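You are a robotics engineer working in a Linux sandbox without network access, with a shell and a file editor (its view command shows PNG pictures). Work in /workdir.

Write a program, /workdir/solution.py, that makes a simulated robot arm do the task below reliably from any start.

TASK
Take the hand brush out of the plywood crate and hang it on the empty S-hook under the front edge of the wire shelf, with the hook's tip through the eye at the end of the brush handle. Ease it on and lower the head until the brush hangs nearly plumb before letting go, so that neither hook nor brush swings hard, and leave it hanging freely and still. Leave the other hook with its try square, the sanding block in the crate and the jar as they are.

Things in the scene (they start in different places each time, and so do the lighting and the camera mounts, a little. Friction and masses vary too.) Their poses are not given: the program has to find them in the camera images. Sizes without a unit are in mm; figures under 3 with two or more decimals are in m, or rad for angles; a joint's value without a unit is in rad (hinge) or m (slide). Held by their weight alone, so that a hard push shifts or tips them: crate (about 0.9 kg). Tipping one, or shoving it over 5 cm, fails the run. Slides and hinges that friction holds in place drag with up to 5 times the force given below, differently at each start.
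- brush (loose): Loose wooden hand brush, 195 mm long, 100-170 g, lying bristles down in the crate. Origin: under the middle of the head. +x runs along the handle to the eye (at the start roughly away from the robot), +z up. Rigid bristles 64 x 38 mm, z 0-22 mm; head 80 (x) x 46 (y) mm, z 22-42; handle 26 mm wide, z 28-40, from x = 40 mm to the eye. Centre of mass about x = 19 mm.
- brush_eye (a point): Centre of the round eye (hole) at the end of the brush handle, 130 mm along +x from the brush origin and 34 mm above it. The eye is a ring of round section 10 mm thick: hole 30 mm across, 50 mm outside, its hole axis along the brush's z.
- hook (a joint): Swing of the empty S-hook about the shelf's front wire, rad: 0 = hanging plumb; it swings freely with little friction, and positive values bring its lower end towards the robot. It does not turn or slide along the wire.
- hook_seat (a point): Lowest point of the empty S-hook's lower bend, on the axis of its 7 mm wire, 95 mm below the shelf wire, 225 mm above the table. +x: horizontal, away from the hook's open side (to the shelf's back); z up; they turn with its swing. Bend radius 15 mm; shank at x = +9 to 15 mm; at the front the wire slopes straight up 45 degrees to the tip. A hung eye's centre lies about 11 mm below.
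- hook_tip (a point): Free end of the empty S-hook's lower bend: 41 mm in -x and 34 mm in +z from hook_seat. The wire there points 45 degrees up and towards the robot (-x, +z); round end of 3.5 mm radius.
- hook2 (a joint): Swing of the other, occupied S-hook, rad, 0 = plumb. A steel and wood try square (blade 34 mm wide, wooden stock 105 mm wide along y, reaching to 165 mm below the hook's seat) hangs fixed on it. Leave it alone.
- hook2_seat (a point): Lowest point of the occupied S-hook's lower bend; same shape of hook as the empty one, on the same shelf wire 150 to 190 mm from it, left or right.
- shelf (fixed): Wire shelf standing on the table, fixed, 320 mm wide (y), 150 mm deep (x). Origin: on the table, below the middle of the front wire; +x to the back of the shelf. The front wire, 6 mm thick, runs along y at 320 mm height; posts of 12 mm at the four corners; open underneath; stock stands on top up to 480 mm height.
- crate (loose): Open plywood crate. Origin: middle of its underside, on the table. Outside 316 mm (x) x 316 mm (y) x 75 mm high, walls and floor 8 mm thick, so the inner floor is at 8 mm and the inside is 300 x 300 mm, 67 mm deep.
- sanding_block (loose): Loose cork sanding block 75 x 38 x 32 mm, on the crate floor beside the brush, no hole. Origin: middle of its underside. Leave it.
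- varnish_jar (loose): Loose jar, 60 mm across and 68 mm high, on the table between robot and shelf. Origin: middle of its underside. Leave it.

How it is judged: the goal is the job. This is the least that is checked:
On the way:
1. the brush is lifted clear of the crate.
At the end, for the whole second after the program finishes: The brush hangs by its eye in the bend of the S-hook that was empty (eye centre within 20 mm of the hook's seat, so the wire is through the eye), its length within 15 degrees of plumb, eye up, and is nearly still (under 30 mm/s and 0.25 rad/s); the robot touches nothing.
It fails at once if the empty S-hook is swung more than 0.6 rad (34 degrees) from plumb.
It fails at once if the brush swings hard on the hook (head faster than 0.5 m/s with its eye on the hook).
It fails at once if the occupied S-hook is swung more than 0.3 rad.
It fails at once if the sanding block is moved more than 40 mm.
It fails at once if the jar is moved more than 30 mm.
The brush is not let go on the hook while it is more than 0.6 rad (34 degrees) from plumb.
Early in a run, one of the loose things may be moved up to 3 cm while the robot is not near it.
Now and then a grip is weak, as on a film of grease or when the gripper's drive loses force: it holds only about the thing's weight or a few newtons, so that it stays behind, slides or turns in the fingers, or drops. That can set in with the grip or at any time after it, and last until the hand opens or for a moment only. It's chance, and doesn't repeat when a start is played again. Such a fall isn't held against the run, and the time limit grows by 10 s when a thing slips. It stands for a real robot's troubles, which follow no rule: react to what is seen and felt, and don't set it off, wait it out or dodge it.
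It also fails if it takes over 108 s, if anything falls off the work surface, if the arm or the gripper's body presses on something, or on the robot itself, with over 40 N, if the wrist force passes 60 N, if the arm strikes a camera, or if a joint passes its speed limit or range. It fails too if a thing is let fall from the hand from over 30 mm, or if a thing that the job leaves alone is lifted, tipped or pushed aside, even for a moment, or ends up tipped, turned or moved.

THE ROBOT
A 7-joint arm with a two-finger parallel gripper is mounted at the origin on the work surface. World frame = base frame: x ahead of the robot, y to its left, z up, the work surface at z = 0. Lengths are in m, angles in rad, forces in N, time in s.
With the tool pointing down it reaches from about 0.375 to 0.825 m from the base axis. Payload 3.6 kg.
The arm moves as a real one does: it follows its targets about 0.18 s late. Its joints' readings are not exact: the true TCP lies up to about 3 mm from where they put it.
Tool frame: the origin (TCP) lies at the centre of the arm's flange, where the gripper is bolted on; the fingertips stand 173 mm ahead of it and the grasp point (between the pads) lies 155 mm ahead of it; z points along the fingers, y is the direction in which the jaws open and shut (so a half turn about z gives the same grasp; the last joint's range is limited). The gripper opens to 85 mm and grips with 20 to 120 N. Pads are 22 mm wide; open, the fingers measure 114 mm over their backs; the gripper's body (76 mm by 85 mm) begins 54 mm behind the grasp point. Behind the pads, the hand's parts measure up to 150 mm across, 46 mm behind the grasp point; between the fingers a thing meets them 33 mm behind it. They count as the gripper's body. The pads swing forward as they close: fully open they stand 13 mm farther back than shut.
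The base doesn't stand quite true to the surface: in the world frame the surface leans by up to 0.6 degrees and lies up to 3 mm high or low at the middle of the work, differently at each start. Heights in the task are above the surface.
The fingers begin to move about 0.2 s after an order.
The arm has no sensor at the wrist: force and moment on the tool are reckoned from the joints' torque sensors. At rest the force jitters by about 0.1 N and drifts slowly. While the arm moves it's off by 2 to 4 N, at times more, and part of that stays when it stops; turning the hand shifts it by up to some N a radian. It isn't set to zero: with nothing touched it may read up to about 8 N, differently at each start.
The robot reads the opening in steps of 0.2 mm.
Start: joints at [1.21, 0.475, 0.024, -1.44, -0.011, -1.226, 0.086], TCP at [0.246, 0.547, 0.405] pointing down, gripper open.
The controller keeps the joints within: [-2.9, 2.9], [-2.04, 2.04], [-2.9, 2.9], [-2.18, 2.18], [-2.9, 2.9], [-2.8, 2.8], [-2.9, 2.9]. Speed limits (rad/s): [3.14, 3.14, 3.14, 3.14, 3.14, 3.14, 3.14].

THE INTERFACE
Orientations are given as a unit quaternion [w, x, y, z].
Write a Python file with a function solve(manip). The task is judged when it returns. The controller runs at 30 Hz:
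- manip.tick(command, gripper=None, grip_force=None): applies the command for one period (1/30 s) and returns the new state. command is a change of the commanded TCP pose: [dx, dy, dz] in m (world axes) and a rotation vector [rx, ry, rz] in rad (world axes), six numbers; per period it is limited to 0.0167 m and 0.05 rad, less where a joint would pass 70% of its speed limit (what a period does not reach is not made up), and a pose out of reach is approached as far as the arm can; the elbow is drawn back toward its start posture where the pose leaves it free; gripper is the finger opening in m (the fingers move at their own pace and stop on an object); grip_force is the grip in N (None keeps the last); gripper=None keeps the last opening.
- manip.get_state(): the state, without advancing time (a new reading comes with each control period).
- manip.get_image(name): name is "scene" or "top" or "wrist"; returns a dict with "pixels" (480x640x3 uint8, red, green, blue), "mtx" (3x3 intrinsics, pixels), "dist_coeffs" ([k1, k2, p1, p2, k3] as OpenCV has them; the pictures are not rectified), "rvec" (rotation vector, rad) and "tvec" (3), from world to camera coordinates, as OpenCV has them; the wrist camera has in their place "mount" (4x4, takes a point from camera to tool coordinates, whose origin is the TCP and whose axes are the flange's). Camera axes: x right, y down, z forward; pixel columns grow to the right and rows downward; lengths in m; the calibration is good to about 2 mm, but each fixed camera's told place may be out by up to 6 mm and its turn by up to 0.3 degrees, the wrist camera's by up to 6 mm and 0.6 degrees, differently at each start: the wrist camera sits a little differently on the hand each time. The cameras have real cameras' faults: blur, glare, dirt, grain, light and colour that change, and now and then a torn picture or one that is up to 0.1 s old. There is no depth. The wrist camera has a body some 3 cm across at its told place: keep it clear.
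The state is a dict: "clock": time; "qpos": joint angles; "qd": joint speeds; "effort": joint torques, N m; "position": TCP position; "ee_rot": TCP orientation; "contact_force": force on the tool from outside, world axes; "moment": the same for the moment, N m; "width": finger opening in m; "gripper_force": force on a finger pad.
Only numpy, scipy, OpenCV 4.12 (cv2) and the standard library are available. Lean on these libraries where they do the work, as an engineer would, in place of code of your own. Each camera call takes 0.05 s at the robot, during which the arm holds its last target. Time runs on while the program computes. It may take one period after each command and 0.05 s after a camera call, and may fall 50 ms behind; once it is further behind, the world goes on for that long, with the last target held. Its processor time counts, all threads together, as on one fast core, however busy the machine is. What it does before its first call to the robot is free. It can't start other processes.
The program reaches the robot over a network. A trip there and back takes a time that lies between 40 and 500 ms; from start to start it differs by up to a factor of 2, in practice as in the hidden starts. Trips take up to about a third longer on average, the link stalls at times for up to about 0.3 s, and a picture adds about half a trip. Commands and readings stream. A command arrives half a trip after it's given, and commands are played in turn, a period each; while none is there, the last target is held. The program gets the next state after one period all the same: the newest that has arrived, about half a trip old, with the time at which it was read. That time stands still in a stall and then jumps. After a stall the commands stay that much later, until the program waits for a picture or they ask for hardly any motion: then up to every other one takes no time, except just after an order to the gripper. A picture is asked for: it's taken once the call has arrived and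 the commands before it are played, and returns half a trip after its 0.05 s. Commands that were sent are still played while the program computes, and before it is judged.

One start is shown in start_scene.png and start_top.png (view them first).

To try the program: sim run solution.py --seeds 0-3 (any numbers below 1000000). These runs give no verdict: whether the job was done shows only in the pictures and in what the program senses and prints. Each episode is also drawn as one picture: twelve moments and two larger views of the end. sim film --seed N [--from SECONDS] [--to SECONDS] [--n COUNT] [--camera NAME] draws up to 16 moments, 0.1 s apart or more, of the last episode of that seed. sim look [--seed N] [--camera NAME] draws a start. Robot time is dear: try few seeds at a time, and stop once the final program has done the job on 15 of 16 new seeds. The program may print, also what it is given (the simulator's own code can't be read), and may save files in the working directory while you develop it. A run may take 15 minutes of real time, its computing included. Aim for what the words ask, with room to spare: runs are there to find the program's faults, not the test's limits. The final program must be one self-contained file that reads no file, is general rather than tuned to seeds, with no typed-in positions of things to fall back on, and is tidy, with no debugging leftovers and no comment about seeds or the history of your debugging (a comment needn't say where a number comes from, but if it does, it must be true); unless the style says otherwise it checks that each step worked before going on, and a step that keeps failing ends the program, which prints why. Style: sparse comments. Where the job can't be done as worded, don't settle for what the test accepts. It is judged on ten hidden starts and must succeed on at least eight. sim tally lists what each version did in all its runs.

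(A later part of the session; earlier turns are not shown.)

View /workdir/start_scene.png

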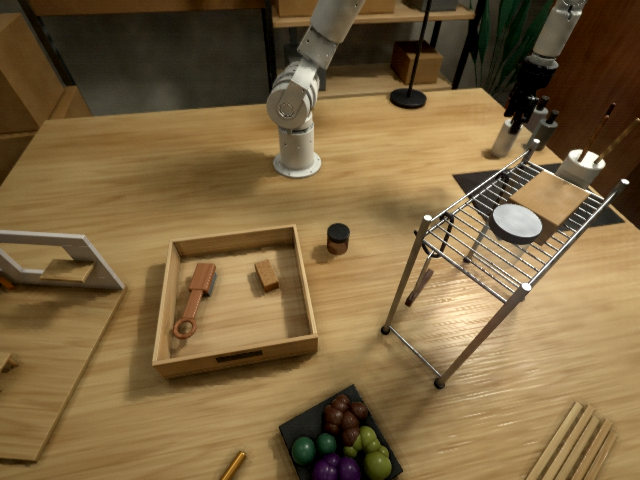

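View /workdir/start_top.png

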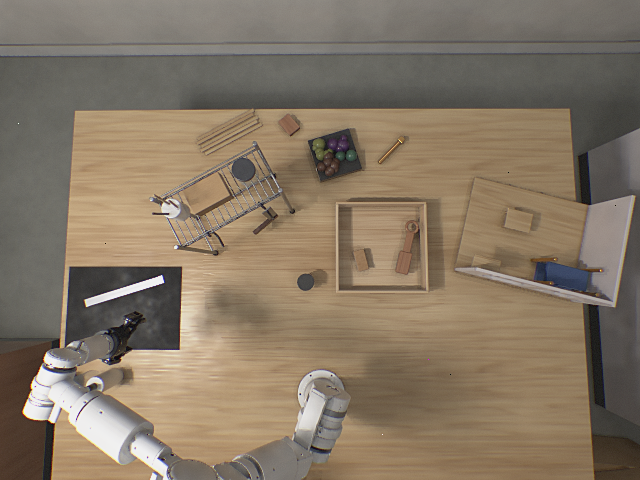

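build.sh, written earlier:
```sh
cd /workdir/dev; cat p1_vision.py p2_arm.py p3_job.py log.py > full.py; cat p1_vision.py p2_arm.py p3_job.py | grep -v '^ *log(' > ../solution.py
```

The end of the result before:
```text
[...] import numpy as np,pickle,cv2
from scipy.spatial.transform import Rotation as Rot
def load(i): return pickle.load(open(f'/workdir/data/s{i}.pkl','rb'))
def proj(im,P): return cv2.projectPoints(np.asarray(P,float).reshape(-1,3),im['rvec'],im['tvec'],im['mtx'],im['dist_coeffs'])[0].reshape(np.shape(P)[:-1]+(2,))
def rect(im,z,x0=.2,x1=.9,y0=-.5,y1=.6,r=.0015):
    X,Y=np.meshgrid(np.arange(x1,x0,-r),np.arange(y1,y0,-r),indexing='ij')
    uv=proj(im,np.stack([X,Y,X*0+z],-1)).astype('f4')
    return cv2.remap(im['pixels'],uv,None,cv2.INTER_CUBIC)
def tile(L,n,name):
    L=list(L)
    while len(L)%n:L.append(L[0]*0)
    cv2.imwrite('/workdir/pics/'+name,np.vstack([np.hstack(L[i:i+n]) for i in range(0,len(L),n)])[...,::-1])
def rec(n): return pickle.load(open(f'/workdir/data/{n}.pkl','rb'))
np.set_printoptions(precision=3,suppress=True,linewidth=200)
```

```bash
cd /workdir/dev; python3 -c "
from v import *
ims=tr('g_31',(15,23),k=6)
tile([ims[i] for i in (8,9,10,11,12,18,19,20,21)],3,'a.png')
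"
```

View /workdir/pics/a.png

```text
g_31
15.575 None [ 444.2 -177.5   98.4   11.1   42.1   -0.1] [-0.1 -3.4 -2.7] 64.1 0
15.775 None [ 444.2 -177.5   98.4   11.1   42.1   -0.1] [-0.2 -3.5 -2.9] 64.1 0
15.975 None [ 444.2 -177.5   98.4   11.    42.1   -0.1] [ 0.1 -3.7 -3.1] 64.1 0
16.175 None [ 444.2 -177.5   98.4   11.    42.1   -0.1] [-0.2 -3.6 -3.1] 64.1 0
16.375 None [ 444.4 -177.5   97.5   11.1   42.1   -0.1] [-0.4 -3.1 -2.6] 64.1 0
16.5667 None [ 444.7 -177.5   95.6   11.    42.1   -0.1] [-1.3 -3.3  0.5] 64.1 0
16.775 None [ 444.5 -177.4   92.6   11.    42.1   -0.1] [-1.6 -3.3 -0.2] 64.1 0
16.95 None [ 444.6 -177.3   89.9   11.    42.2   -0.1] [-3.3 -2.7 -0.6] 64.1 0
17.175 None [ 444.7 -177.3   86.6   11.    42.2   -0.1] [-3.4 -2.1 -2. ] 64.1 0
17.375 None [ 444.9 -177.2   83.6   11.    42.2   -0.1] [-2.  -1.5 -0.5] 64.1 0
17.5583 None [ 445.1 -177.1   80.9   11.    42.2   -0.1] [-1.9 -4.5 -2.1] 64.1 0
17.775 None [ 445.3 -177.1   77.6   11.    42.2   -0.1] [ 0.4 -2.6 -0.4] 64.1 0
17.975 None [ 445.4 -177.    74.7   11.    42.2   -0.1] [-1.2 -1.7 -0.7] 64.1 0
18.175 None [ 445.6 -176.9   71.7   11.    42.2   -0.1] [-1.  -0.7 -0.1] 64.1 0
18.375 None [ 445.8 -176.9   68.7   11.    42.2   -0.1] [-1.3 -2.1 -0.2] 64.1 0
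18.575 None [ 446.  -176.8   65.7   11.    42.2   -0.1] [-1.3 -1.2  0. ] 64.1 0
18.775 None [ 446.2 -176.8   62.7   11.    42.2   -0.1] [-2.5 -0.8  1. ] 64.1 0
18.975 None [ 446.4 -176.7   59.7   11.    42.2   -0.1] [-2.  -1.3  1.9] 64.1 0
19.175 None [ 446.5 -176.6   56.7   11.    42.2   -0.1] [-1.  -4.1 -0.4] 64.1 0
19.375 None [ 446.7 -176.6   53.8   11.    42.2   -0.1] [-2.1 -3.4  0. ] 64.1 0
19.575 None [ 446.8 -176.5   51.2   10.9   42.2   -0.1] [-1.2 -2.8 -1.3] 64.1 0
19.6 0 [ 446.8 -176.5   50.9   10.9   42.2   -0.1] [-1.2 -3.4 -1.4] 64.1 0
19.775 None [ 446.8 -176.5   49.9   10.9   42.2   -0.1] [ 0.3 -3.7 -1.6] 64.1 0
19.975 None [ 446.8 -176.5   49.6   10.9   42.2   -0.1] [ 0.3 -3.9 -1.9] 64.1 0
20.175 None [ 446.8 -176.5   49.6   10.9   42.2   -0.1] [ 0.3 -4.1 -1.8] 64.1 0
20.375 None [ 446.9 -176.7   49.9   11.    42.3   -0.2] [ 3.6 -0.  10.1] 44.3 82
20.575 None [ 446.9 -176.7   49.9   11.    42.2   -0.2] [ 1.7 -0.2  7.7] 44.3 82
20.775 None [ 446.9 -176.7   49.9   11.    42.2   -0.2] [1.5 0.2 8.1] 44.3 82
20.9583 None [ 446.9 -176.7   49.9   11.    42.2   -0.2] [1.5 0.2 8.1] 44.3 82
21.1667 None [ 446.9 -176.7   49.9   11.    42.3   -0.2] [ 2.8 -1.1  4.5] 44.3 82
21.375 None [ 445.7 -176.5   54.7   11.    42.5   -0.1] [-0.8  0.3 -3.3] 44.3 81
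22.225 None [ 446.8 -176.8   62.5   10.9   42.2   -0.1] [-1.5 -1.2 -2.4] 44.3 81
22.425 None [ 446.9 -176.6   62.5   10.9   42.2   -0.1] [-2.  -1.1 -1.6] 44.3 81
22.625 None [ 447.  -176.5   62.5   10.9   42.2   -0.1] [-2.1 -1.4 -2.3] 44.3 81
22.825 None [ 446.8 -176.4   64.8   11.    42.2   -0.1] [-0.4 -0.9 -2.1] 44.3 81
```

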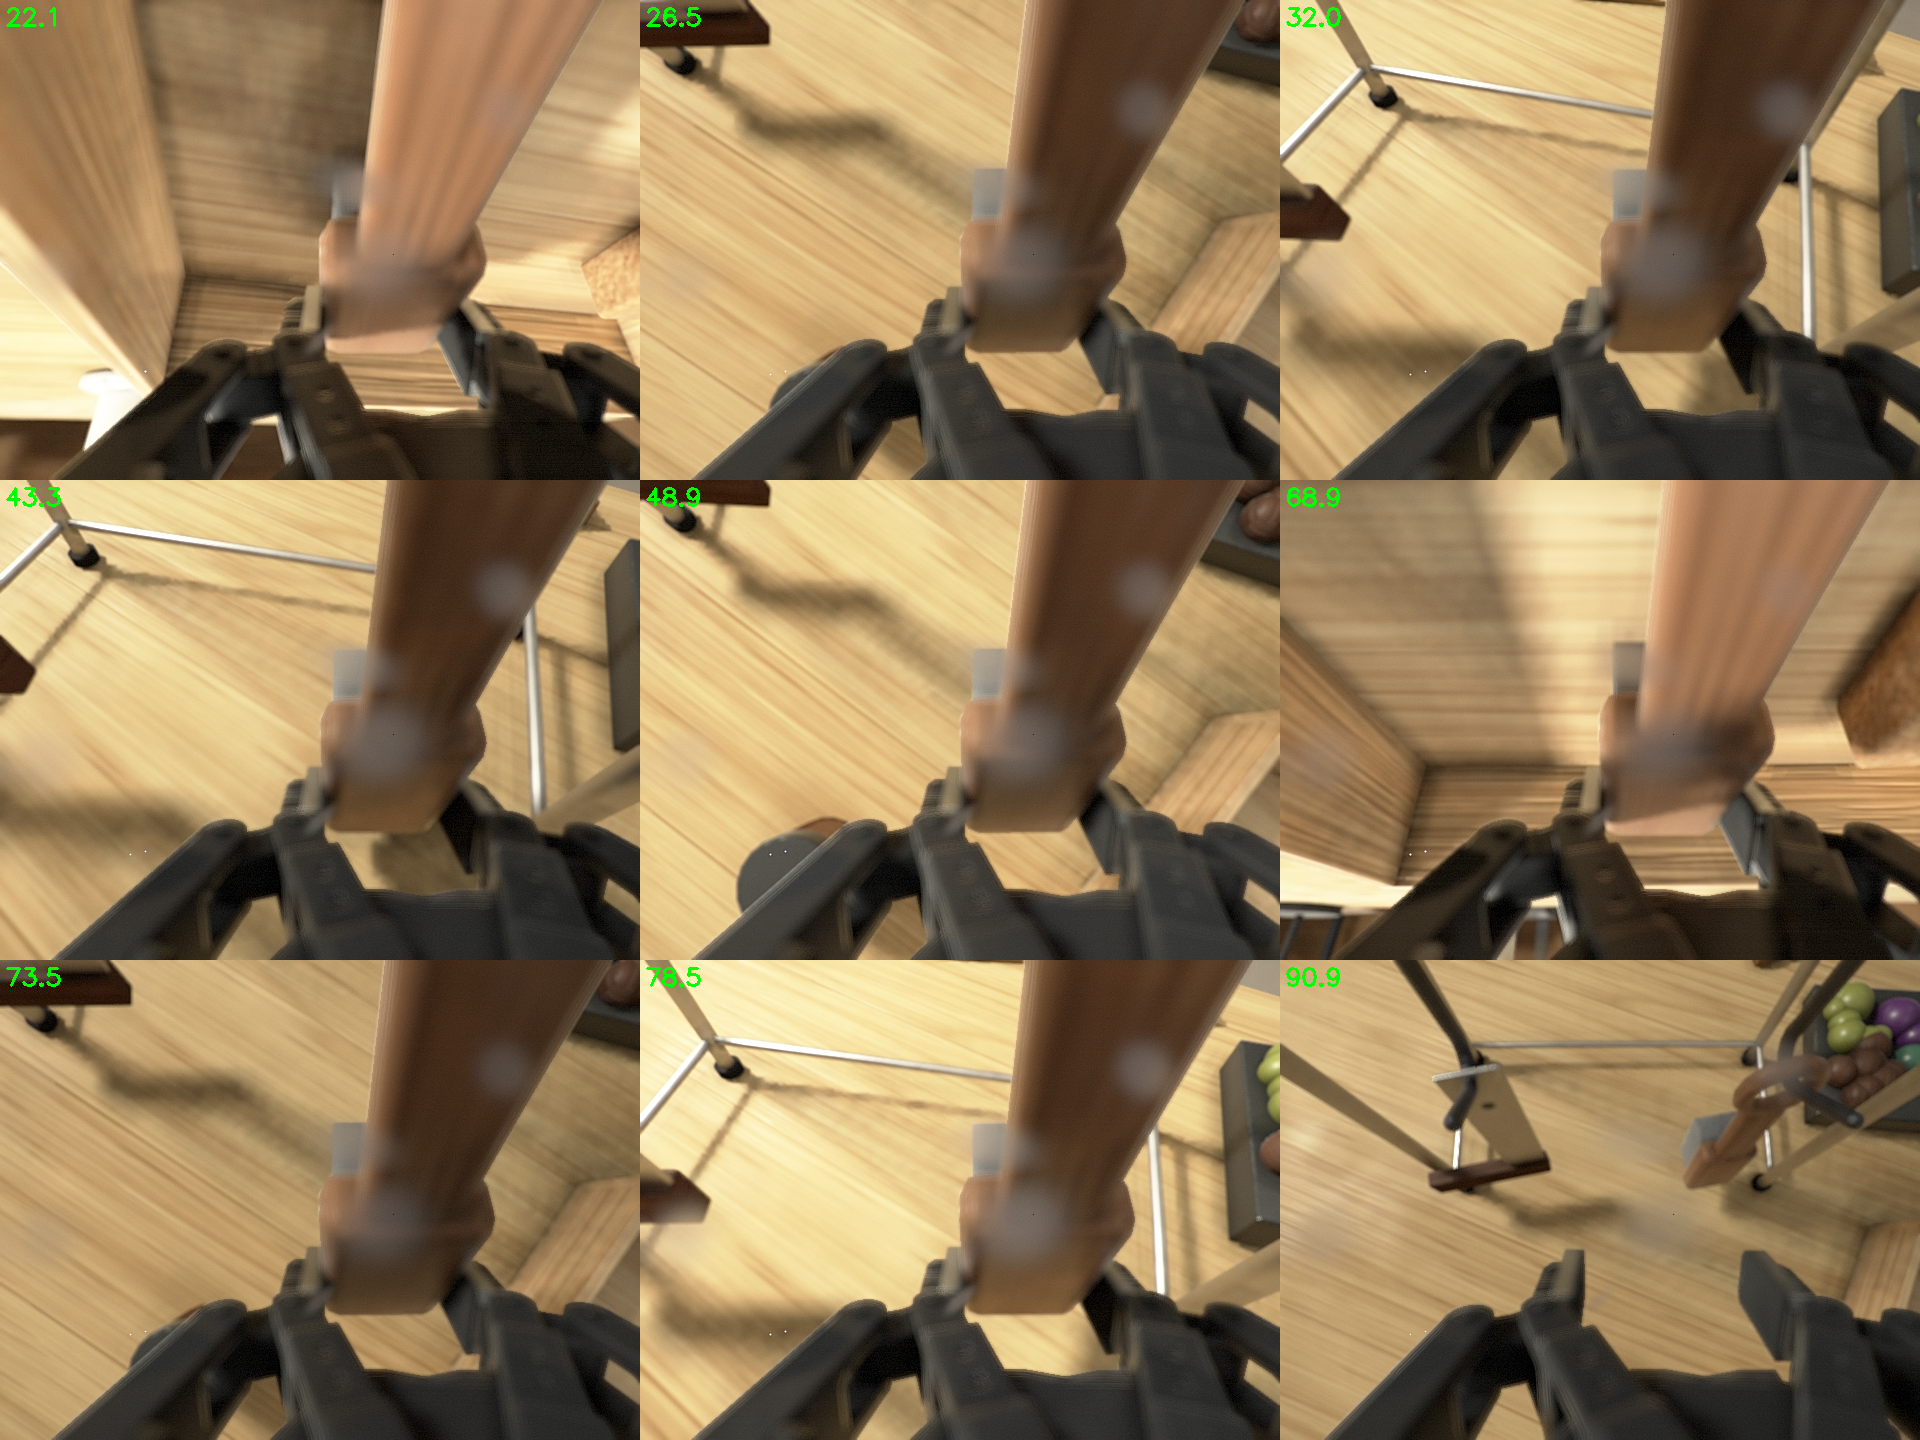

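```bash
cd /workdir; sim film --seed 31 --from 28 --to 47.5 --n 16; cd dev; python3 -c "
from v import *
ims=tr('g_31',(73,86),k=8)"
```

```text
picture: /workdir/pics/part_1_31.png
g_31
73.475 None [535.   22.3 158.7  32.8 -18.6  -0.5] [-2.3 -1.2 -0.6] 44.5 82
73.75 None [535.1  22.3 158.9  32.8 -18.6  -0.5] [-2.  -1.5 -0.1] 44.5 82
74.0167 None [535.1  22.3 158.9  32.8 -18.6  -0.4] [-2.1 -1.3 -0.2] 44.5 82
74.2833 None [535.5  23.  158.   32.8 -18.7  -0.4] [-2.5 -1.1 -2.1] 44.5 82
74.55 None [542.4  26.2 154.7  32.9 -20.   -0.6] [-2.5 -2.3 -0.3] 44.5 82
74.8167 None [549.2  31.  147.   32.9 -21.6  -0.5] [-2.7 -1.8  0.3] 44.5 82
75.075 None [556.2  35.5 139.6  32.9 -23.3  -0.5] [-1.6 -1.4 -0.6] 44.5 82
75.35 None [564.4  40.7 132.2  32.9 -25.5  -0.5] [-1.2 -2.8 -0.1] 44.5 82
75.6167 None [572.5  45.9 125.3  32.9 -27.7  -0.5] [-2.2 -2.7 -0.2] 44.5 82
75.875 None [580.3  50.8 118.8  32.9 -29.8  -0.6] [-2.1 -1.3 -1.1] 44.5 82
76.15 None [588.4  53.1 111.9  32.7 -31.9  -0.7] [-2.5 -2.4 -1.4] 44.5 82
76.4167 None [596.3  59.3 105.6  32.8 -34.   -0.7] [-2.8 -2.6 -0.7] 44.5 82
76.6833 None [603.9  67.   99.5  33.1 -36.1  -0.7] [-1.6 -2.5 -0.7] 44.5 82
76.95 None [612.5  72.4  94.1  33.1 -38.6  -0.7] [-4.  -2.4  0.4] 44.5 82
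77.1917 None [620.6  77.4  89.8  33.1 -41.2  -0.8] [-2.8 -0.7 -0.5] 44.5 82
77.475 None [629.4  82.7  85.4  32.9 -44.1  -0.7] [-2.9 -2.9 -0.6] 44.5 82
77.75 None [634.8  81.6  83.9  32.6 -45.8  -0.8] [-3.6 -2.2  0.1] 44.5 82
78.6667 None [635.3  85.8  84.2  33.1 -46.1  -0.9] [-2.5 -2.3  0.3] 44.5 82
78.9083 None [635.3  85.6  84.   33.1 -46.1  -0.8] [-3.  -2.6  1.2] 44.5 82
79.175 None [635.3  85.4  84.   33.  -46.1  -0.8] [-2.8 -2.5  1.5] 44.5 82
79.4667 None [635.6  84.5  84.   33.  -46.1  -0.9] [-1.  -3.   0.6] 44.5 82
79.7333 None [635.3  84.1  83.1  32.9 -46.1  -0.8] [-1.4 -3.9  0.3] 44.5 82
79.9833 None [635.3  84.3  82.5  32.9 -46.1  -0.8] [-1.9 -3.4 -0.4] 44.5 82
80.25 None [635.4  84.4  81.8  32.9 -46.1  -0.8] [-2.6 -3.2 -1.2] 44.5 82
80.525 None [635.4  84.5  81.1  32.9 -46.1  -0.8] [-2.3 -3.6 -0.9] 44.5 82
80.8 None [635.4  84.5  80.3  32.9 -46.1  -0.8] [-2.6 -2.9 -2. ] 44.5 82
81.0667 None [635.4  84.5  79.6  33.  -46.1  -0.8] [-2.4 -1.7 -1.2] 44.5 82
81.3333 None [635.4  84.5  78.8  33.  -46.1  -0.8] [-2.4 -0.6 -0.2] 44.5 82
81.6 None [635.4  84.5  78.1  33.  -46.1  -0.9] [-4.4 -0.7  0.3] 44.5 82
81.8667 None [635.4  84.5  77.3  33.  -46.1  -0.9] [-3.5  0.9 -0. ] 44.5 82
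82.1333 None [635.4  84.5  76.6  33.  -46.1  -0.9] [-2.5 -0.1 -0.6] 44.5 82
82.4 None [635.4  84.5  75.8  33.  -46.1  -0.9] [-2.6 -1.  -0.8] 44.5 82
82.6667 None [635.5  84.5  75.2  32.9 -46.1  -0.8] [-1.4 -0.6  0.4] 44.5 82
82.9333 None [635.9  84.7  75.   32.9 -46.2  -0.9] [-2.1 -1.1  5.4] 44.5 82
83.2 None [636.4  84.9  74.7  32.9 -46.2  -0.9] [-1.5 -1.1  9.4] 44.5 82
83.4667 None [636.8  84.7  74.7  33.1 -46.3  -1.1] [-0.9 -1.   9. ] 44.5 82
83.7333 None [634.9  84.8  75.1  32.7 -46.1  -0.5] [-3.  -3.   0.6] 44.5 82
84.0 None [635.   84.1  76.   32.8 -46.1  -0.7] [-2.8 -2.  -0.3] 44.5 82
84.2667 0.045 [635.   84.4  76.4  32.9 -46.1  -0.8] [-2.  -2.2 -0.6] 44.5 82
84.525 0.05 [635.   84.6  76.5  33.  -46.1  -0.8] [-0.6 -2.2 -1. ] 44.5 82
84.7917 0.055 [635.   84.7  76.5  33.  -46.1  -0.8] [-1.  -2.5 -0.6] 44.5 82
85.0667 0.059 [635.   84.7  76.5  33.  -46.1  -0.8] [-1.1 -2.6  1.7] 48.6 0
85.3333 None [635.   84.7  76.5  33.  -46.1  -0.8] [-1.8 -2.5  1.2] 53.4 0
85.6 None [635.   84.7  76.5  33.  -46.1  -0.8] [-1.8 -2.4  1. ] 58.0 0
85.85 None [635.   84.7  76.5  33.  -46.1  -0.8] [-1.8 -2.4  0.8] 60.5 0
```

View /workdir/pics/part_1_31.png

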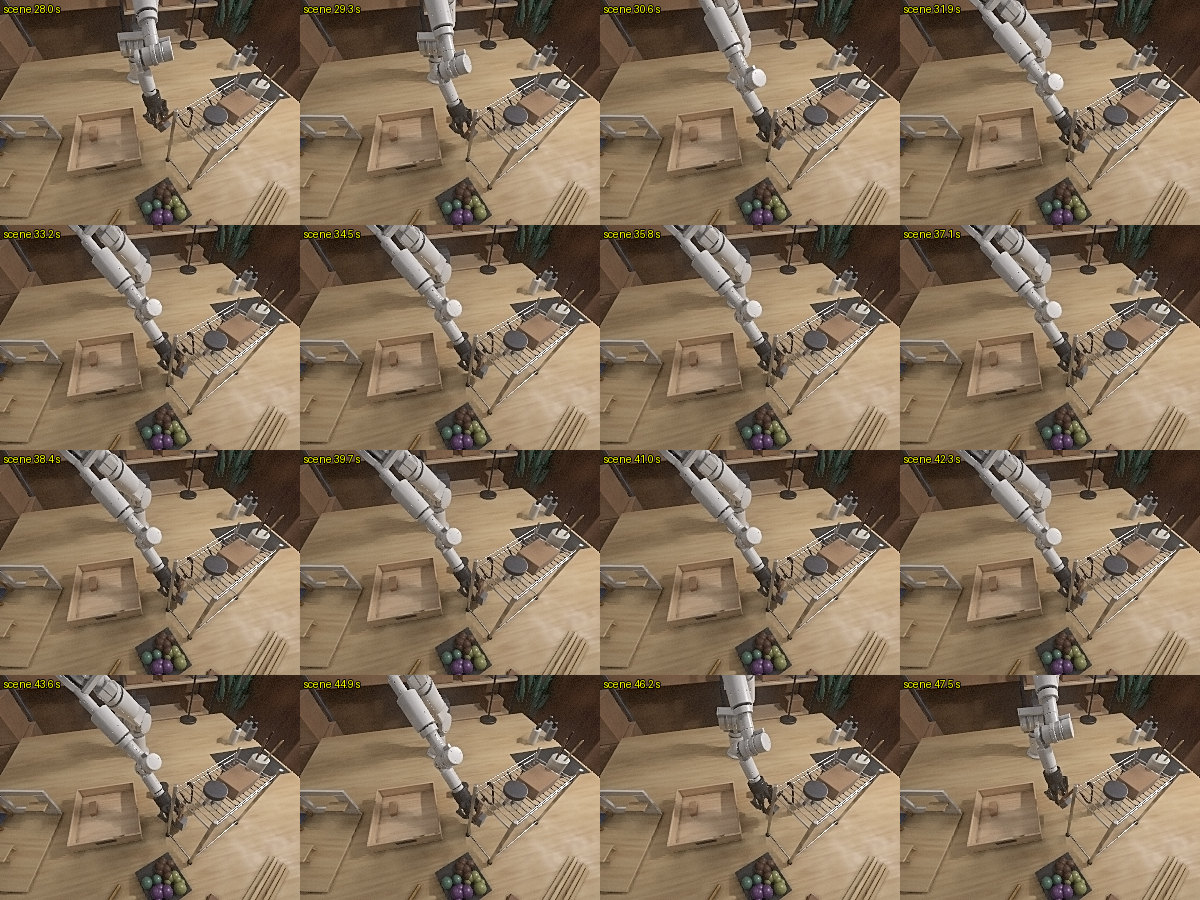

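```bash
cd /workdir/dev; cat > t31.py <<'E'
from v import *
d=rec('g_31');V=views(d)
m=np.median([calibrate_mount(V[i])[0] for i in (2,3,4)],0);print([sh(calibrate_mount(V[i])[0]) for i in (2,3,4)],sh(V[2].mount))
V=views(d,m)
def P(x,y,z,a): return shift(x/1e3,y/1e3,z/1e3)@yawed(a*DEG)
L=[draw(V[5],BRUSH,P(453.2,-175.7,6.4,11.1)),draw(V[7],BRUSH,P(456.5,-174.8,7.6,11)),draw(V[17],BRUSH,P(441.6,-220.4,5,-2.5))]
h=h0=hanging_grasp(42*DEG)
for i in (8,9):
    f=fit_held(V[i],h);h=f[2];print(sh(inv(f[0])@V[i].tool@GRASP_POINT@DOWN),f[1]);L.append(draw(V[i],BRUSH,f[0]))
f=fit_held(V[19],h0);L.append(draw(V[19],BRUSH,f[0]))
for i in (8,9,10,12,18,19):
  for s in (-.008,-.004,0,.004,.008):
    f=fit_held(V[i],h0@shift(s));print(i,s,sh(inv(f[0])@V[i].tool@GRASP_POINT@DOWN),round(f[1],2))
tile(L,3,'a.png')
E
python3 t31.py
```

View /workdir/pics/a.png

```text
[array([ 67.6, -20.3,  31.4,  90. ,  -0. , -16. ]), array([ 67.5, -20.3,  31.5,  90. ,  -0. , -16. ]), array([ 67.7, -20.3,  31.4,  90. ,  -0. , -16. ])] [ 70.7 -15.8  31.6  90.   -0.  -16. ]
[-13.6   0.   40.3  -0.1  40.7  -0.5] 0.5409517632565931
[-18.   -0.2  39.5   0.3  40.2  -0.7] 0.5549110311376938
8 -0.008 [-1.6  0.  42.8 -0.3 42.5 -0.9] 0.58
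8 -0.004 [-5.2 -0.1 42.1 -0.1 42.  -0.6] 0.61
8 0 [-13.6   0.   40.3  -0.1  40.7  -0.5] 0.54
8 0.004 [-18.7   0.   39.    0.1  39.6  -0.2] 0.51
8 0.008 [-19.6  -0.1  39.3   1.6  37.3  -0.8] 0.47
9 -0.008 [-5.  -0.2 42.6  0.4 42.3 -0.5] 0.66
9 -0.004 [-5.2 -0.2 42.6  0.4 42.1 -0.6] 0.66
9 0 [-14.6  -0.2  40.5   0.2  40.4  -0.9] 0.59
9 0.004 [-18.2  -0.1  39.5   0.2  40.   -0.8] 0.56
9 0.008 [-14.4  -0.2  40.    0.2  41.9  -0.5] 0.51
10 -0.008 [-4.3 -0.2 42.7  0.6 42.5  0.1] 0.64
10 -0.004 [-4.5 -0.2 42.8  0.7 42.3  0.1] 0.66
10 0 [-4.8 -0.2 42.7  0.7 42.2 -0. ] 0.65
10 0.004 [-17.1  -0.3  39.8   1.   40.4   0.4] 0.59
10 0.008 [-17.5  -0.3  39.6   0.7  40.5   0. ] 0.59
12 -0.008 [-5.  -0.2 42.6  0.2 42.3 -0.8] 0.65
12 -0.004 [-5.2 -0.2 42.6  0.2 42.1 -0.9] 0.67
12 0 [-14.2  -0.   40.8   0.1  40.2  -1. ] 0.6
12 0.004 [-17.5  -0.1  39.6   0.2  40.6  -0.7] 0.56
12 0.008 [-22.5  -0.2  38.3   0.2  39.2  -0.8] 0.56
18 -0.008 [ 2.9 -0.6 42.3  1.  43.6  0.6] 0.58
18 -0.004 [-3.4 -0.6 41.3  1.  42.6  0.5] 0.59
18 0 [-10.8  -0.5  39.9   0.8  41.4   0.2] 0.65
18 0.004 [-11.   -0.5  39.9   0.7  41.3   0.2] 0.69
18 0.008 [-18.4  -0.4  38.1   0.4  39.8  -0.4] 0.62
19 -0.008 [-0.3 -0.4 42.1  0.  43.4 -0.7] 0.6
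19 -0.004 [-10.1   0.1  40.6  -0.4  41.2  -1.2] 0.62
19 0 [-10.6  -0.4  40.1   0.1  41.9  -0.6] 0.67
19 0.004 [-10.8  -0.5  40.2   0.2  41.8  -0.6] 0.72
19 0.008 [-18.4  -0.3  38.4   0.1  40.2  -0.8] 0.63
```

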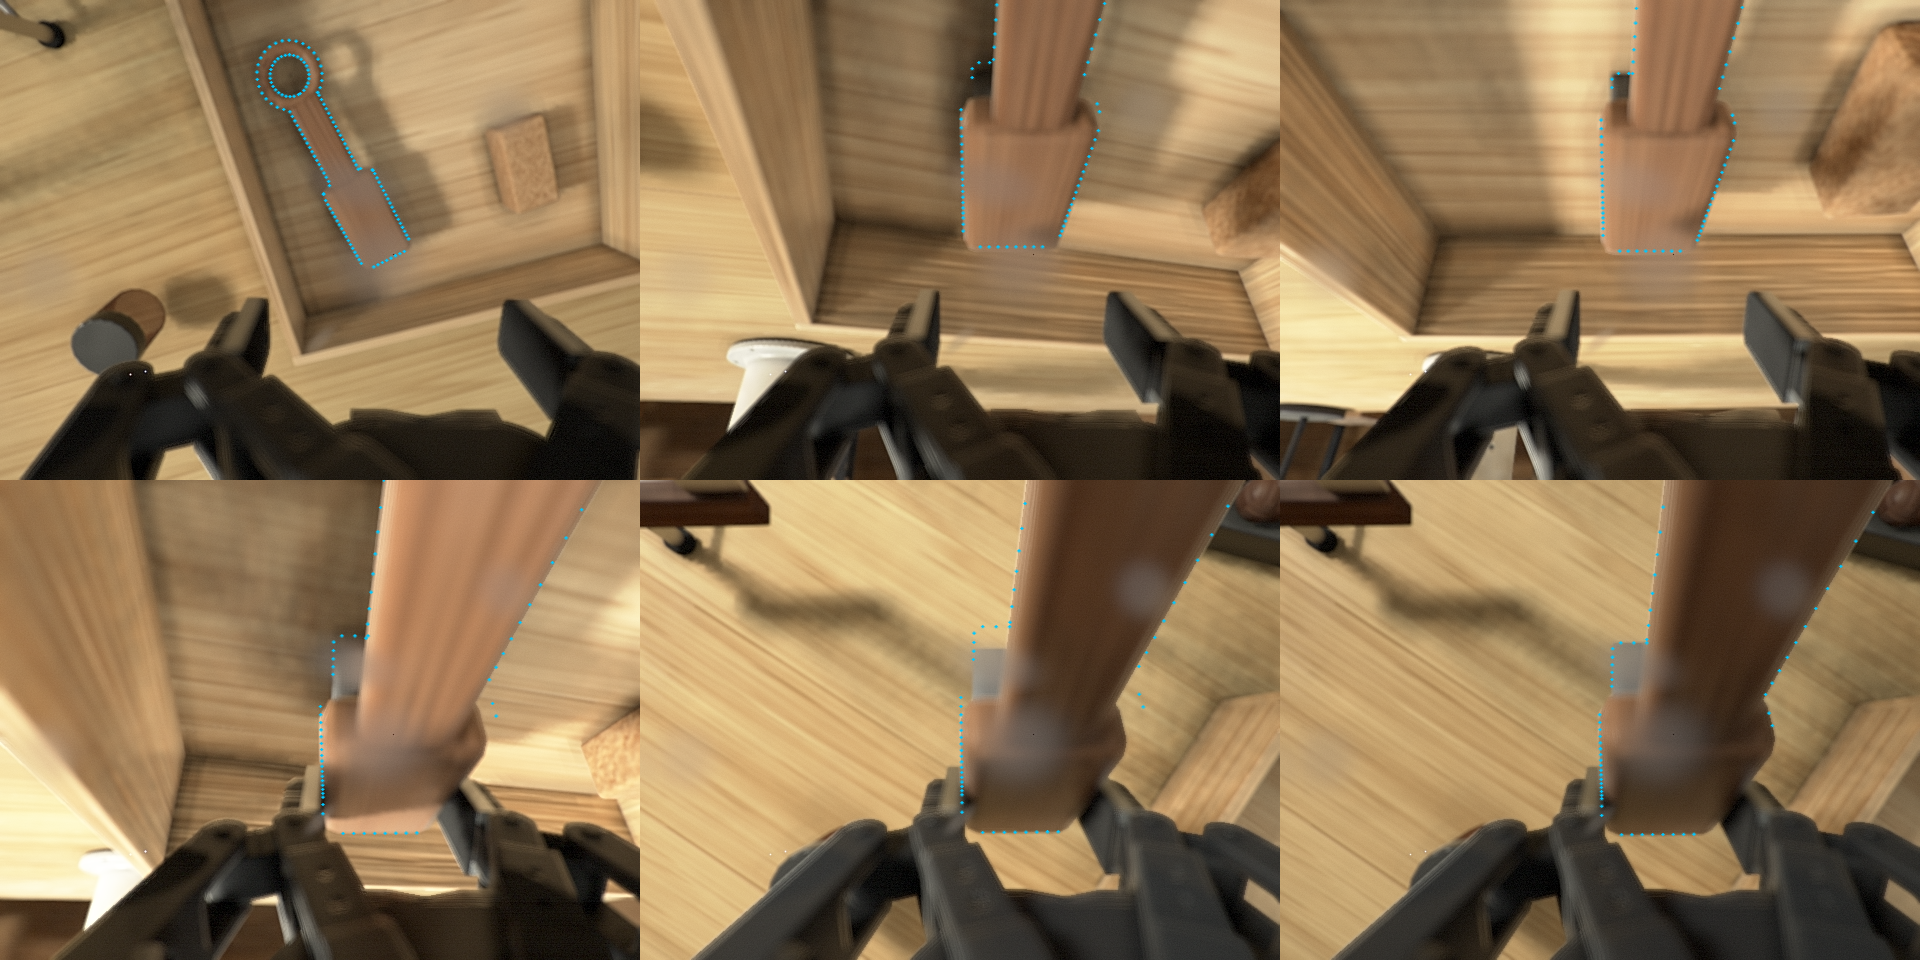

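```bash
cd /workdir/dev; cp full.py full_old.py; python3 - <<'E'
from ed import ed
ed('p1_vision.py','ray = p + .001 * n - eye + 1e-12','ray = p + .002 * n - eye + 1e-12')
E
sh build.sh; python3 t31.py; ls ../data/*.pkl | tr '\n' ' '
```

View /workdir/pics/a.png

```text
[array([ 67.6, -20.3,  31.4,  90. ,  -0. , -16. ]), array([ 67.5, -20.3,  31.5,  90. ,  -0. , -16. ]), array([ 67.7, -20.3,  31.4,  90. ,  -0. , -16. ])] [ 70.7 -15.8  31.6  90.   -0.  -16. ]
[-9.9 -0.4 41.2  0.3 41.4 -0.3] 0.49146771679403123
[-16.   -0.   40.2   0.1  39.9  -1. ] 0.5127915103897721
8 -0.008 [-4.9  0.1 42.  -0.4 42.2 -0.7] 0.56
8 -0.004 [-5.1  0.1 42.1 -0.2 42.1 -0.6] 0.56
8 0 [-9.9 -0.4 41.2  0.3 41.4 -0.3] 0.49
8 0.004 [-12.3  -0.   41.4   0.9  38.9  -2. ] 0.43
8 0.008 [-16.7  -0.3  40.1   1.   38.7  -1.8] 0.39
9 -0.008 [-5.1 -0.1 42.5  0.3 42.2 -0.5] 0.54
9 -0.004 [-5.2 -0.2 42.6  0.4 42.1 -0.5] 0.55
9 0 [-15.8  -0.   40.3   0.2  39.9  -0.9] 0.51
9 0.004 [-18.3  -0.2  39.4   0.3  40.1  -0.6] 0.48
9 0.008 [-20.9  -0.3  38.6   0.3  40.   -0.8] 0.45
10 -0.008 [-4.5 -0.1 42.6  0.7 42.4  0.3] 0.54
10 -0.004 [-4.4 -0.1 42.7  0.7 42.3  0.3] 0.56
10 0 [-5.5 -0.5 41.9  1.  43.1  0.6] 0.52
10 0.004 [-17.6  -0.2  39.6   0.7  40.4   0.1] 0.5
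10 0.008 [-18.4  -0.2  39.5   0.6  40.2  -0.2] 0.52
12 -0.008 [-5.1 -0.1 42.5  0.3 42.2 -0.6] 0.54
12 -0.004 [-5.3 -0.  42.5  0.1 42.1 -0.7] 0.55
12 0 [-14.9   0.2  40.6  -0.   39.9  -1. ] 0.53
12 0.004 [-18.4  -0.1  39.4   0.1  40.2  -0.8] 0.49
12 0.008 [-20.4  -0.4  38.8   0.3  40.3  -0.8] 0.47
18 -0.008 [-1.9 -0.6 39.3  1.  40.8  0.5] 0.47
18 -0.004 [-6.7 -0.3 40.6  0.6 41.8  0.3] 0.52
18 0 [-10.9  -0.5  39.8   0.9  41.5   0.5] 0.6
18 0.004 [-11.   -0.5  39.7   1.   41.4   0.7] 0.61
18 0.008 [-17.   -0.6  38.5   0.5  40.3  -0.3] 0.54
19 -0.008 [ 0.1 -0.4 42.2 -0.  43.5 -0.7] 0.52
19 -0.004 [-9.5  0.6 40.7 -0.1 41.4 -0.2] 0.52
19 0 [-10.8  -0.3  40.    0.1  41.9  -0.4] 0.55
19 0.004 [-11.   -0.3  40.    0.1  41.7  -0.6] 0.57
19 0.008 [-23.3  -0.3  37.1   0.2  39.   -0.8] 0.54
../data/a_0.pkl ../data/a_1.pkl ../data/a_2.pkl ../data/a_3.pkl ../data/a_4.pkl ../data/a_5.pkl ../data/a_6.pkl ../data/a_7.pkl ../data/b_10.pkl ../data/b_11.pkl ../data/b_8.pkl ../data/b_9.pkl ../data/c_11.pkl ../data/c_12.pkl ../data/c_13.pkl ../data/c_14.pkl ../data/c_15.pkl ../data/c_16.pkl ../data/d_14.pkl ../data/d_17.pkl ../data/d_18.pkl ../data/e_17.pkl ../data/e_19.pkl ../data/e_20.pkl ../data/e_21.pkl ../data/f_21.pkl ../data/g_30.pkl ../data/g_31.pkl ../data/g_32.pkl ../data/g_33.pkl ../data/g_34.pkl ../data/g_35.pkl ../data/p0.pkl ../data/p2_0.pkl ../data/p3_0.pkl ../data/s0.pkl ../data/s1.pkl ../data/s10.pkl ../data/s11.pkl ../data/s2.pkl ../data/s3.pkl ../data/s4.pkl ../data/s5.pkl ../data/s6.pkl ../data/s7.pkl ../data/s8.pkl ../data/s9.pkl
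```

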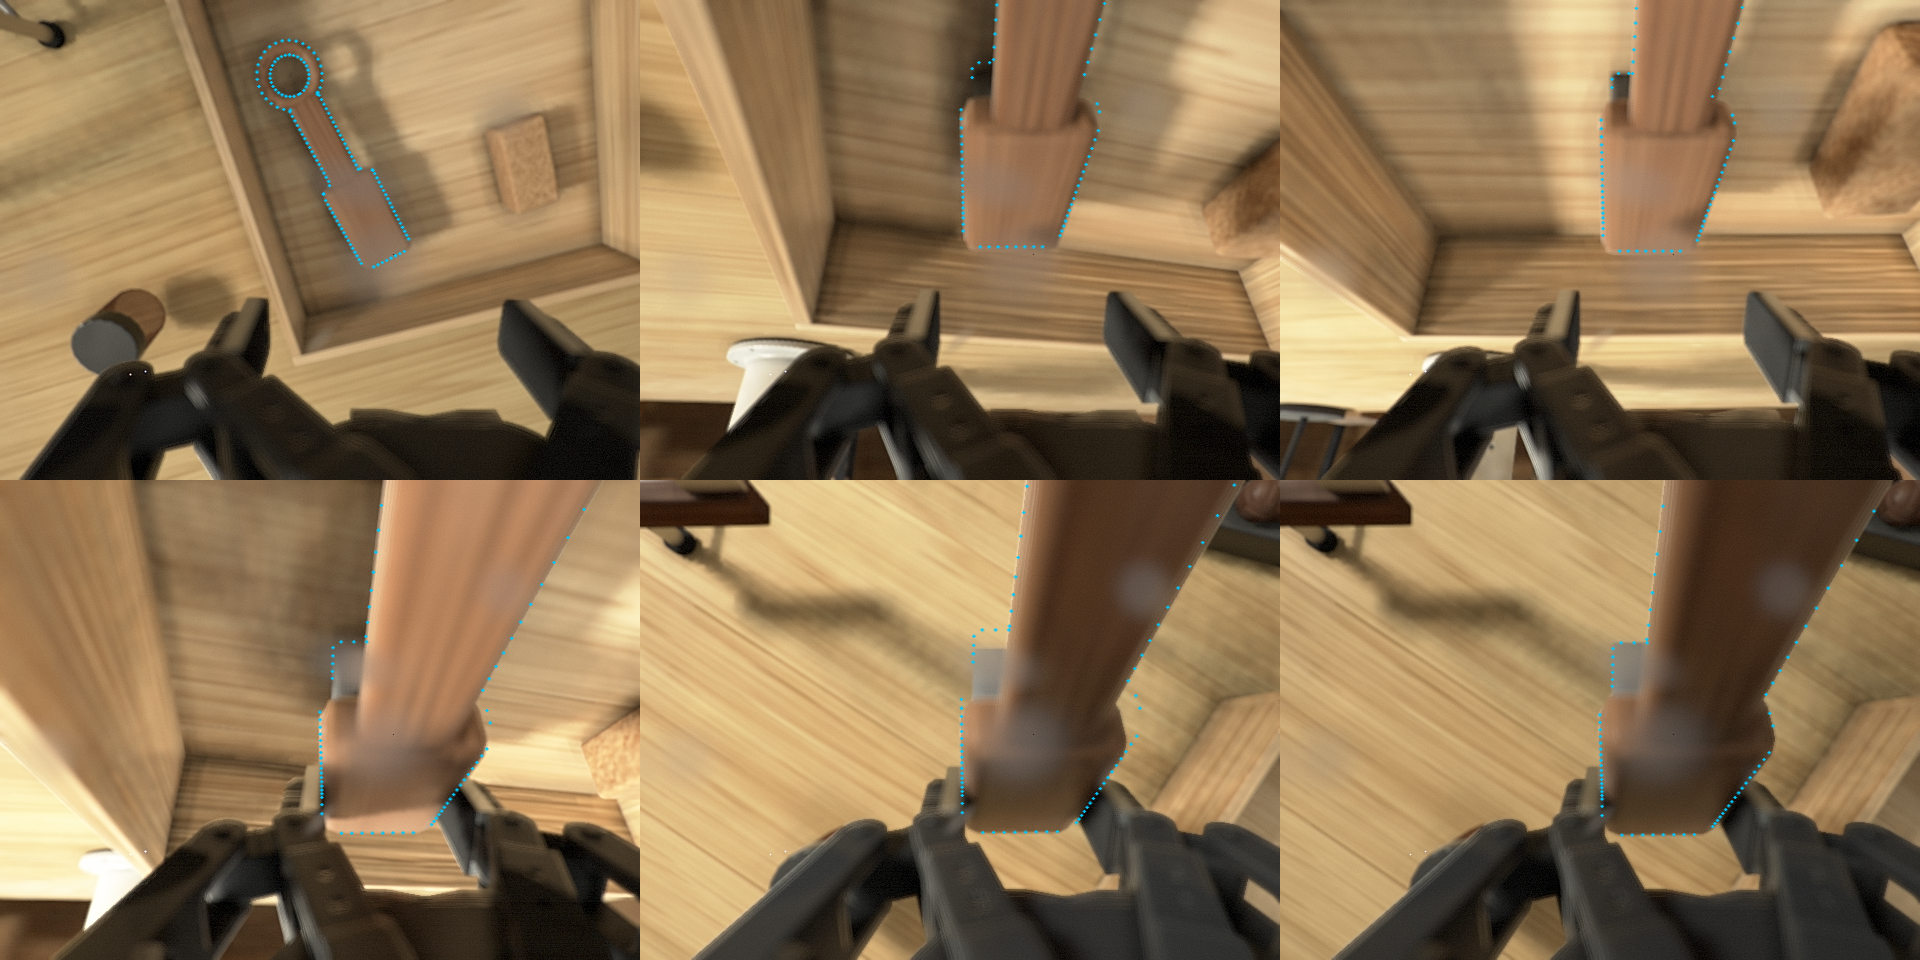

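```bash
cd /workdir/dev; cat > t32.py <<'E'
from v import *
import glob,os,pickle
out=[]
for f in sorted(glob.glob('../data/[a-g]_*.pkl')):
    n=os.path.basename(f)[:-4];d=rec(n);V=views(d)
    W=[i for i,x in enumerate(d['im']) if x[0]=='wrist' and x[2]['width']>.083][:3]
    m=np.median([calibrate_mount(V[i])[0] for i in W],0)
    for i,(nm,im,s,_) in enumerate(d['im']):
        if nm=='wrist' and s['gripper_force']>30 and .042<s['width']<.047:
            v=View(im,tool(s),m)
            fs=[fit_held(v,hanging_grasp(t*DEG)) for t in (42,45,48,50,52)]
            k=int(np.argmax([f[1] for f in fs]));g=sh(inv(fs[k][0])@v.tool@GRASP_POINT@DOWN)
            print(n,i,round(s['clock'],1),g,round(fs[k][1],2))
            if fs[k][1]>.36: out.append((n,i,im,s,m,fs[k][2]))
pickle.dump(out,open('../data/held.p','wb'))
E
python3 t32.py
```

```text
a_0 7 18.1 [-24.6  -1.   41.3   0.8  47.3  -1.2] 0.59
a_0 8 22.4 [-29.9  -0.3  41.2  -0.1  46.8  -2.7] 0.59
a_0 9 27.8 [-22.6  -0.1  42.4   0.9  47.8  -0.9] 0.63
a_0 11 33.7 [-22.7  -0.1  42.4   0.9  48.   -0.9] 0.62
a_1 7 19.4 [-16.8   0.2  40.3  -0.   39.3  -0.3] 0.65
a_1 8 24.8 [-11.9  -0.1  41.1  -0.1  41.1  -0.4] 0.68
a_1 9 30.5 [-11.8   0.1  41.1  -0.4  41.2  -0.7] 0.6
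a_1 11 36.7 [-11.7   0.1  41.2  -0.4  41.2  -0.7] 0.62
a_2 7 18.3 [-27.6  -1.   41.6   1.1  51.3   0.2] 0.51
a_2 8 23.0 [-32.4  -0.4  41.1  -0.2  51.4  -1.3] 0.57
a_2 9 28.4 [-32.    0.3  41.3  -1.   51.5  -1.8] 0.62
a_2 10 32.3 [-31.9   0.2  41.3  -0.7  51.6  -1.6] 0.61
a_3 7 18.9 [-26.1  -0.9  39.8   0.8  47.2  -0.1] 0.59
a_3 8 23.8 [-25.5  -0.3  40.2  -0.2  47.6  -1. ] 0.56
a_3 9 29.3 [-25.2  -0.2  40.2  -0.1  47.7  -0.8] 0.55
a_3 10 33.4 [-25.3  -0.2  40.3  -0.   47.9  -0.7] 0.55
a_4 7 19.7 [-20.4  -0.2  42.   -0.4  41.8  -0.1] 0.64
a_4 8 24.4 [-19.1   0.4  42.4   0.   41.5   0.6] 0.57
a_4 9 30.1 [-23.8   1.2  40.1  -1.9  45.8  -1.4] 0.58
a_4 10 34.6 [-23.5   1.1  40.3  -1.6  45.9  -1. ] 0.6
a_5 7 21.7 [-11.8  -0.3  40.6   0.2  41.3   0. ] 0.58
a_5 8 27.7 [-11.7  -0.3  40.7  -0.   41.6  -0.3] 0.66
a_5 9 33.4 [-15.6  -0.2  39.9  -0.1  40.6  -0.6] 0.62
a_5 10 36.5 [-12.1  -0.3  40.6   0.   41.8  -0.3] 0.62
a_6 7 21.5 [-28.   -0.7  42.    0.4  48.8  -1.5] 0.6
a_6 8 26.7 [-27.1  -0.8  42.7   0.8  48.9  -1.2] 0.57
a_6 9 32.6 [-25.9   0.7  43.    2.   48.4   1.5] 0.57
a_6 10 36.0 [-27.7   0.   42.4   0.3  49.7   0.2] 0.59
a_7 7 20.4 [-20.7  -1.1  41.2   1.1  45.2   0.5] 0.59
a_7 8 25.5 [-20.8   0.5  41.7  -1.3  45.3  -2.2] 0.63
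a_7 9 31.2 [-19.4   0.2  41.8  -0.2  45.8  -0.7] 0.62
a_7 10 35.7 [-19.6   0.1  41.9  -0.4  45.9  -0.9] 0.61
b_10 8 21.2 [-20.7  -0.1  42.3   0.2  43.1  -1. ] 0.64
b_10 9 26.1 [-23.1   0.4  42.1  -0.6  43.1  -1.9] 0.69
b_10 10 31.8 [-16.3  -0.   43.3   0.2  44.7  -0.9] 0.64
b_8 7 21.2 [-9.4 -0.2 43.4 -0.4 38.1  0. ] 0.29
b_8 8 24.3 [-11.5  -0.2  42.7  -0.2  36.8  -0.3] 0.26
b_8 12 39.2 [-25.9   0.2  38.3  -0.6  47.2  -0.4] 0.54
b_8 13 45.2 [-26.1   0.   38.6  -0.3  47.7  -0.1] 0.56
b_8 14 50.8 [-26.3   0.2  38.5  -0.8  47.8  -0.7] 0.57
b_9 8 22.0 [-25.9  -0.6  42.9   1.2  49.2   0.3] 0.59
b_9 9 27.7 [-25.8  -1.   42.8   1.8  49.3   0.7] 0.69
b_9 10 33.5 [-25.7  -0.8  42.9   1.4  49.5   0.3] 0.65
c_11 8 20.4 [-9.8  1.  40.6 -1.6 41.1  0.8] 0.25
c_11 9 22.7 [-9.1  0.2 43.8 -1.4 40.6  0.3] 0.28
c_11 13 38.3 [-16.6  -0.7  41.    1.1  44.7   1. ] 0.58
c_11 14 43.9 [-16.2   0.1  41.5   0.1  45.3   0.1] 0.58
c_11 15 49.5 [-16.6  -0.2  41.5  -0.   45.4  -0.3] 0.61
c_12 8 22.0 [-30.6  -0.   41.8   0.3  51.4  -0.8] 0.61
c_12 13 41.0 [-30.4  -0.   41.7   2.9  51.3   3.3] 0.61
c_12 14 46.4 [-31.    0.2  41.8   3.3  51.6   4.1] 0.65
c_12 15 52.1 [-29.    0.4  42.6   2.7  53.1   3.4] 0.57
c_13 8 21.1 [-16.5  -1.   41.2   1.   43.7  -0.4] 0.5
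c_13 9 26.1 [-15.4  -0.6  42.6   0.9  44.5  -0.2] 0.61
c_14 8 25.8 [-31.4  -1.3  41.3   1.9  51.5   0.6] 0.51
c_14 9 30.8 [-27.5   0.   47.5   3.1  53.2   1.6] 0.39
c_14 10 36.7 [-31.8   0.4  46.8   2.6  56.2   1.1] 0.44
c_15 8 22.4 [-11.9  -0.1  40.7  -0.1  41.   -0.9] 0.52
c_15 9 28.2 [-11.7   0.2  41.3  -0.4  41.5  -1. ] 0.58
c_15 10 34.1 [-19.7   0.4  39.9   0.1  39.9   0. ] 0.62
c_16 8 22.9 [-20.2   0.2  40.4   0.8  43.4  -0.1] 0.65
c_16 13 42.4 [-11.4   0.1  44.5  -0.5  42.7   0.2] 0.22
c_16 14 45.7 [-19.3   0.5  42.6  -0.3  44.4   0.8] 0.25
c_16 24 85.5 [-16.8  -0.1  41.2   0.9  44.6   0.9] 0.62
c_16 25 90.3 [-16.7   0.   41.2   0.1  44.8  -0.2] 0.68
c_16 26 96.2 [-20.3   0.6  40.7  -0.5  44.2  -0.8] 0.69
d_14 8 22.4 [-16.    0.2  44.4  -1.1  45.1   0.5] 0.31
d_14 9 25.0 [-6.9  0.3 42.9 -1.7 41.  -0.7] 0.34
d_14 14 44.1 [-32.3  -0.8  40.4   1.3  51.2   0.5] 0.44
d_14 15 50.4 [-32.2  -1.1  40.5   1.5  51.5   0.5] 0.59
d_14 16 56.0 [-31.9  -0.1  40.7   0.2  51.8  -0.5] 0.58
d_17 8 22.2 [-23.2   0.1  43.4  -0.6  47.2  -1.4] 0.61
d_18 8 19.6 [-9.9 -0.6 41.4  0.6 41.3 -0.3] 0.55
d_18 9 24.3 [-17.6  -0.7  40.5   0.6  40.6  -0.6] 0.6
d_18 10 29.9 [-12.1   0.   44.6   1.9  40.7  -0.1] 0.62
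e_17 8 22.2 [-22.6  -0.2  43.5   0.   47.3  -0.7] 0.6
e_17 14 46.4 [-15.4   1.4  40.7  -1.2  43.    0.5] 0.25
e_17 15 51.1 [-9.8  0.5 39.2 -1.  38.8 -0.6] 0.27
e_17 19 67.0 [-25.2  -0.   41.2  -0.3  47.6  -1. ] 0.57
e_17 20 72.2 [-24.2   0.2  41.7  -0.5  48.   -1. ] 0.58
e_17 21 77.4 [-24.    0.   41.6  -0.2  48.2  -0.7] 0.56
e_19 8 22.5 [-15.3   0.7  42.   -0.2  41.5   0.3] 0.31
e_19 19 76.2 [-10.2   0.2  41.1  -0.2  42.1  -0.5] 0.69
e_19 20 81.8 [-10.2   0.4  41.1  -0.4  42.6  -0.7] 0.64
e_19 21 87.1 [-10.    0.3  41.   -0.4  42.6  -0.8] 0.61
e_20 16 56.7 [-31.1  -1.2  41.2   1.7  51.2   0.4] 0.54
e_20 17 62.4 [-30.8  -1.1  41.5   1.2  51.7  -0.2] 0.5
e_20 18 67.6 [-30.5  -0.1  41.5   0.1  51.6  -1.1] 0.52
f_21 11 36.5 [-8.2  0.4 42.9 -0.9 40.   0.1] 0.27
f_21 12 41.6 [-22.4   0.5  41.7  -1.3  48.5  -0.1] 0.31
f_21 16 56.0 [-10.8  -0.2  40.5   0.3  41.1   0.1] 0.62
f_21 17 61.2 [-18.3   0.4  39.2  -0.7  39.3  -1.4] 0.58
f_21 18 66.3 [-11.2   0.   40.4   0.2  41.6   0.3] 0.55
g_30 8 22.6 [-12.1   0.5  39.8  -0.5  42.7   1. ] 0.33
g_30 9 25.3 [-21.    1.1  42.   -1.5  51.2   0.2] 0.34
g_30 13 41.7 [-30.5   0.2  41.6  -0.6  51.8  -1.4] 0.49
g_30 14 47.6 [-29.2  -0.3  42.5   0.1  52.5  -0.8] 0.56
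g_30 15 52.7 [-29.4  -0.3  42.1   0.2  52.4  -0.6] 0.58
g_31 8 22.1 [-9.9 -0.4 41.2  0.3 41.4 -0.3] 0.49
g_31 9 26.5 [-15.8  -0.   40.3   0.2  39.9  -0.9] 0.51
g_31 10 32.0 [-18.2  -0.1  39.    0.1  42.4  -0.3] 0.53
g_31 11 43.3 [-5.  -0.3 42.5  0.9 42.2  0.3] 0.52
g_31 12 48.9 [-14.9   0.2  40.6  -0.   39.9  -1. ] 0.53
g_31 14 53.9 [-6.  -0.1 42.2  0.2 41.7 -0.7] 0.53
g_31 18 68.9 [-10.9  -0.5  39.8   0.9  41.5   0.5] 0.6
g_31 19 73.5 [-10.8  -0.3  40.    0.1  41.9  -0.4] 0.55
g_31 20 78.5 [-10.2  -0.   40.1  -0.1  42.1  -0.4] 0.59
g_32 8 20.3 [-24.3   0.5  43.8   0.4  46.7   0.4] 0.49
g_32 9 24.3 [-26.4  -1.4  42.    2.8  49.7   2.4] 0.54
g_32 10 30.0 [-25.5  -0.2  42.6   0.9  49.8  -0.3] 0.56
g_32 11 35.0 [-25.1  -0.3  42.6   0.9  49.7  -0.4] 0.52
g_33 8 19.3 [-26.8  -0.9  42.2   2.1  49.3   1. ] 0.66
g_33 9 24.0 [-26.4  -0.1  42.9   1.   50.    0.1] 0.61
g_33 10 29.0 [-26.1  -0.1  42.8   1.1  50.2   0.3] 0.6
g_34 8 19.8 [-26.4   0.1  42.7  -0.7  49.4  -1.6] 0.6
g_34 9 24.9 [-32.8   0.4  42.2  -0.6  48.9  -1.3] 0.6
g_34 10 29.8 [-26.6  -0.6  42.8   0.8  49.8   0.1] 0.62
g_35 8 21.6 [-31.9   1.   42.1  -2.   51.6  -3.2] 0.46
g_35 9 28.3 [-30.8  -0.3  41.8  -0.3  51.6  -1.8] 0.56
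g_35 10 33.4 [-31.4   0.6  41.7  -1.7  51.5  -3.2] 0.59
```

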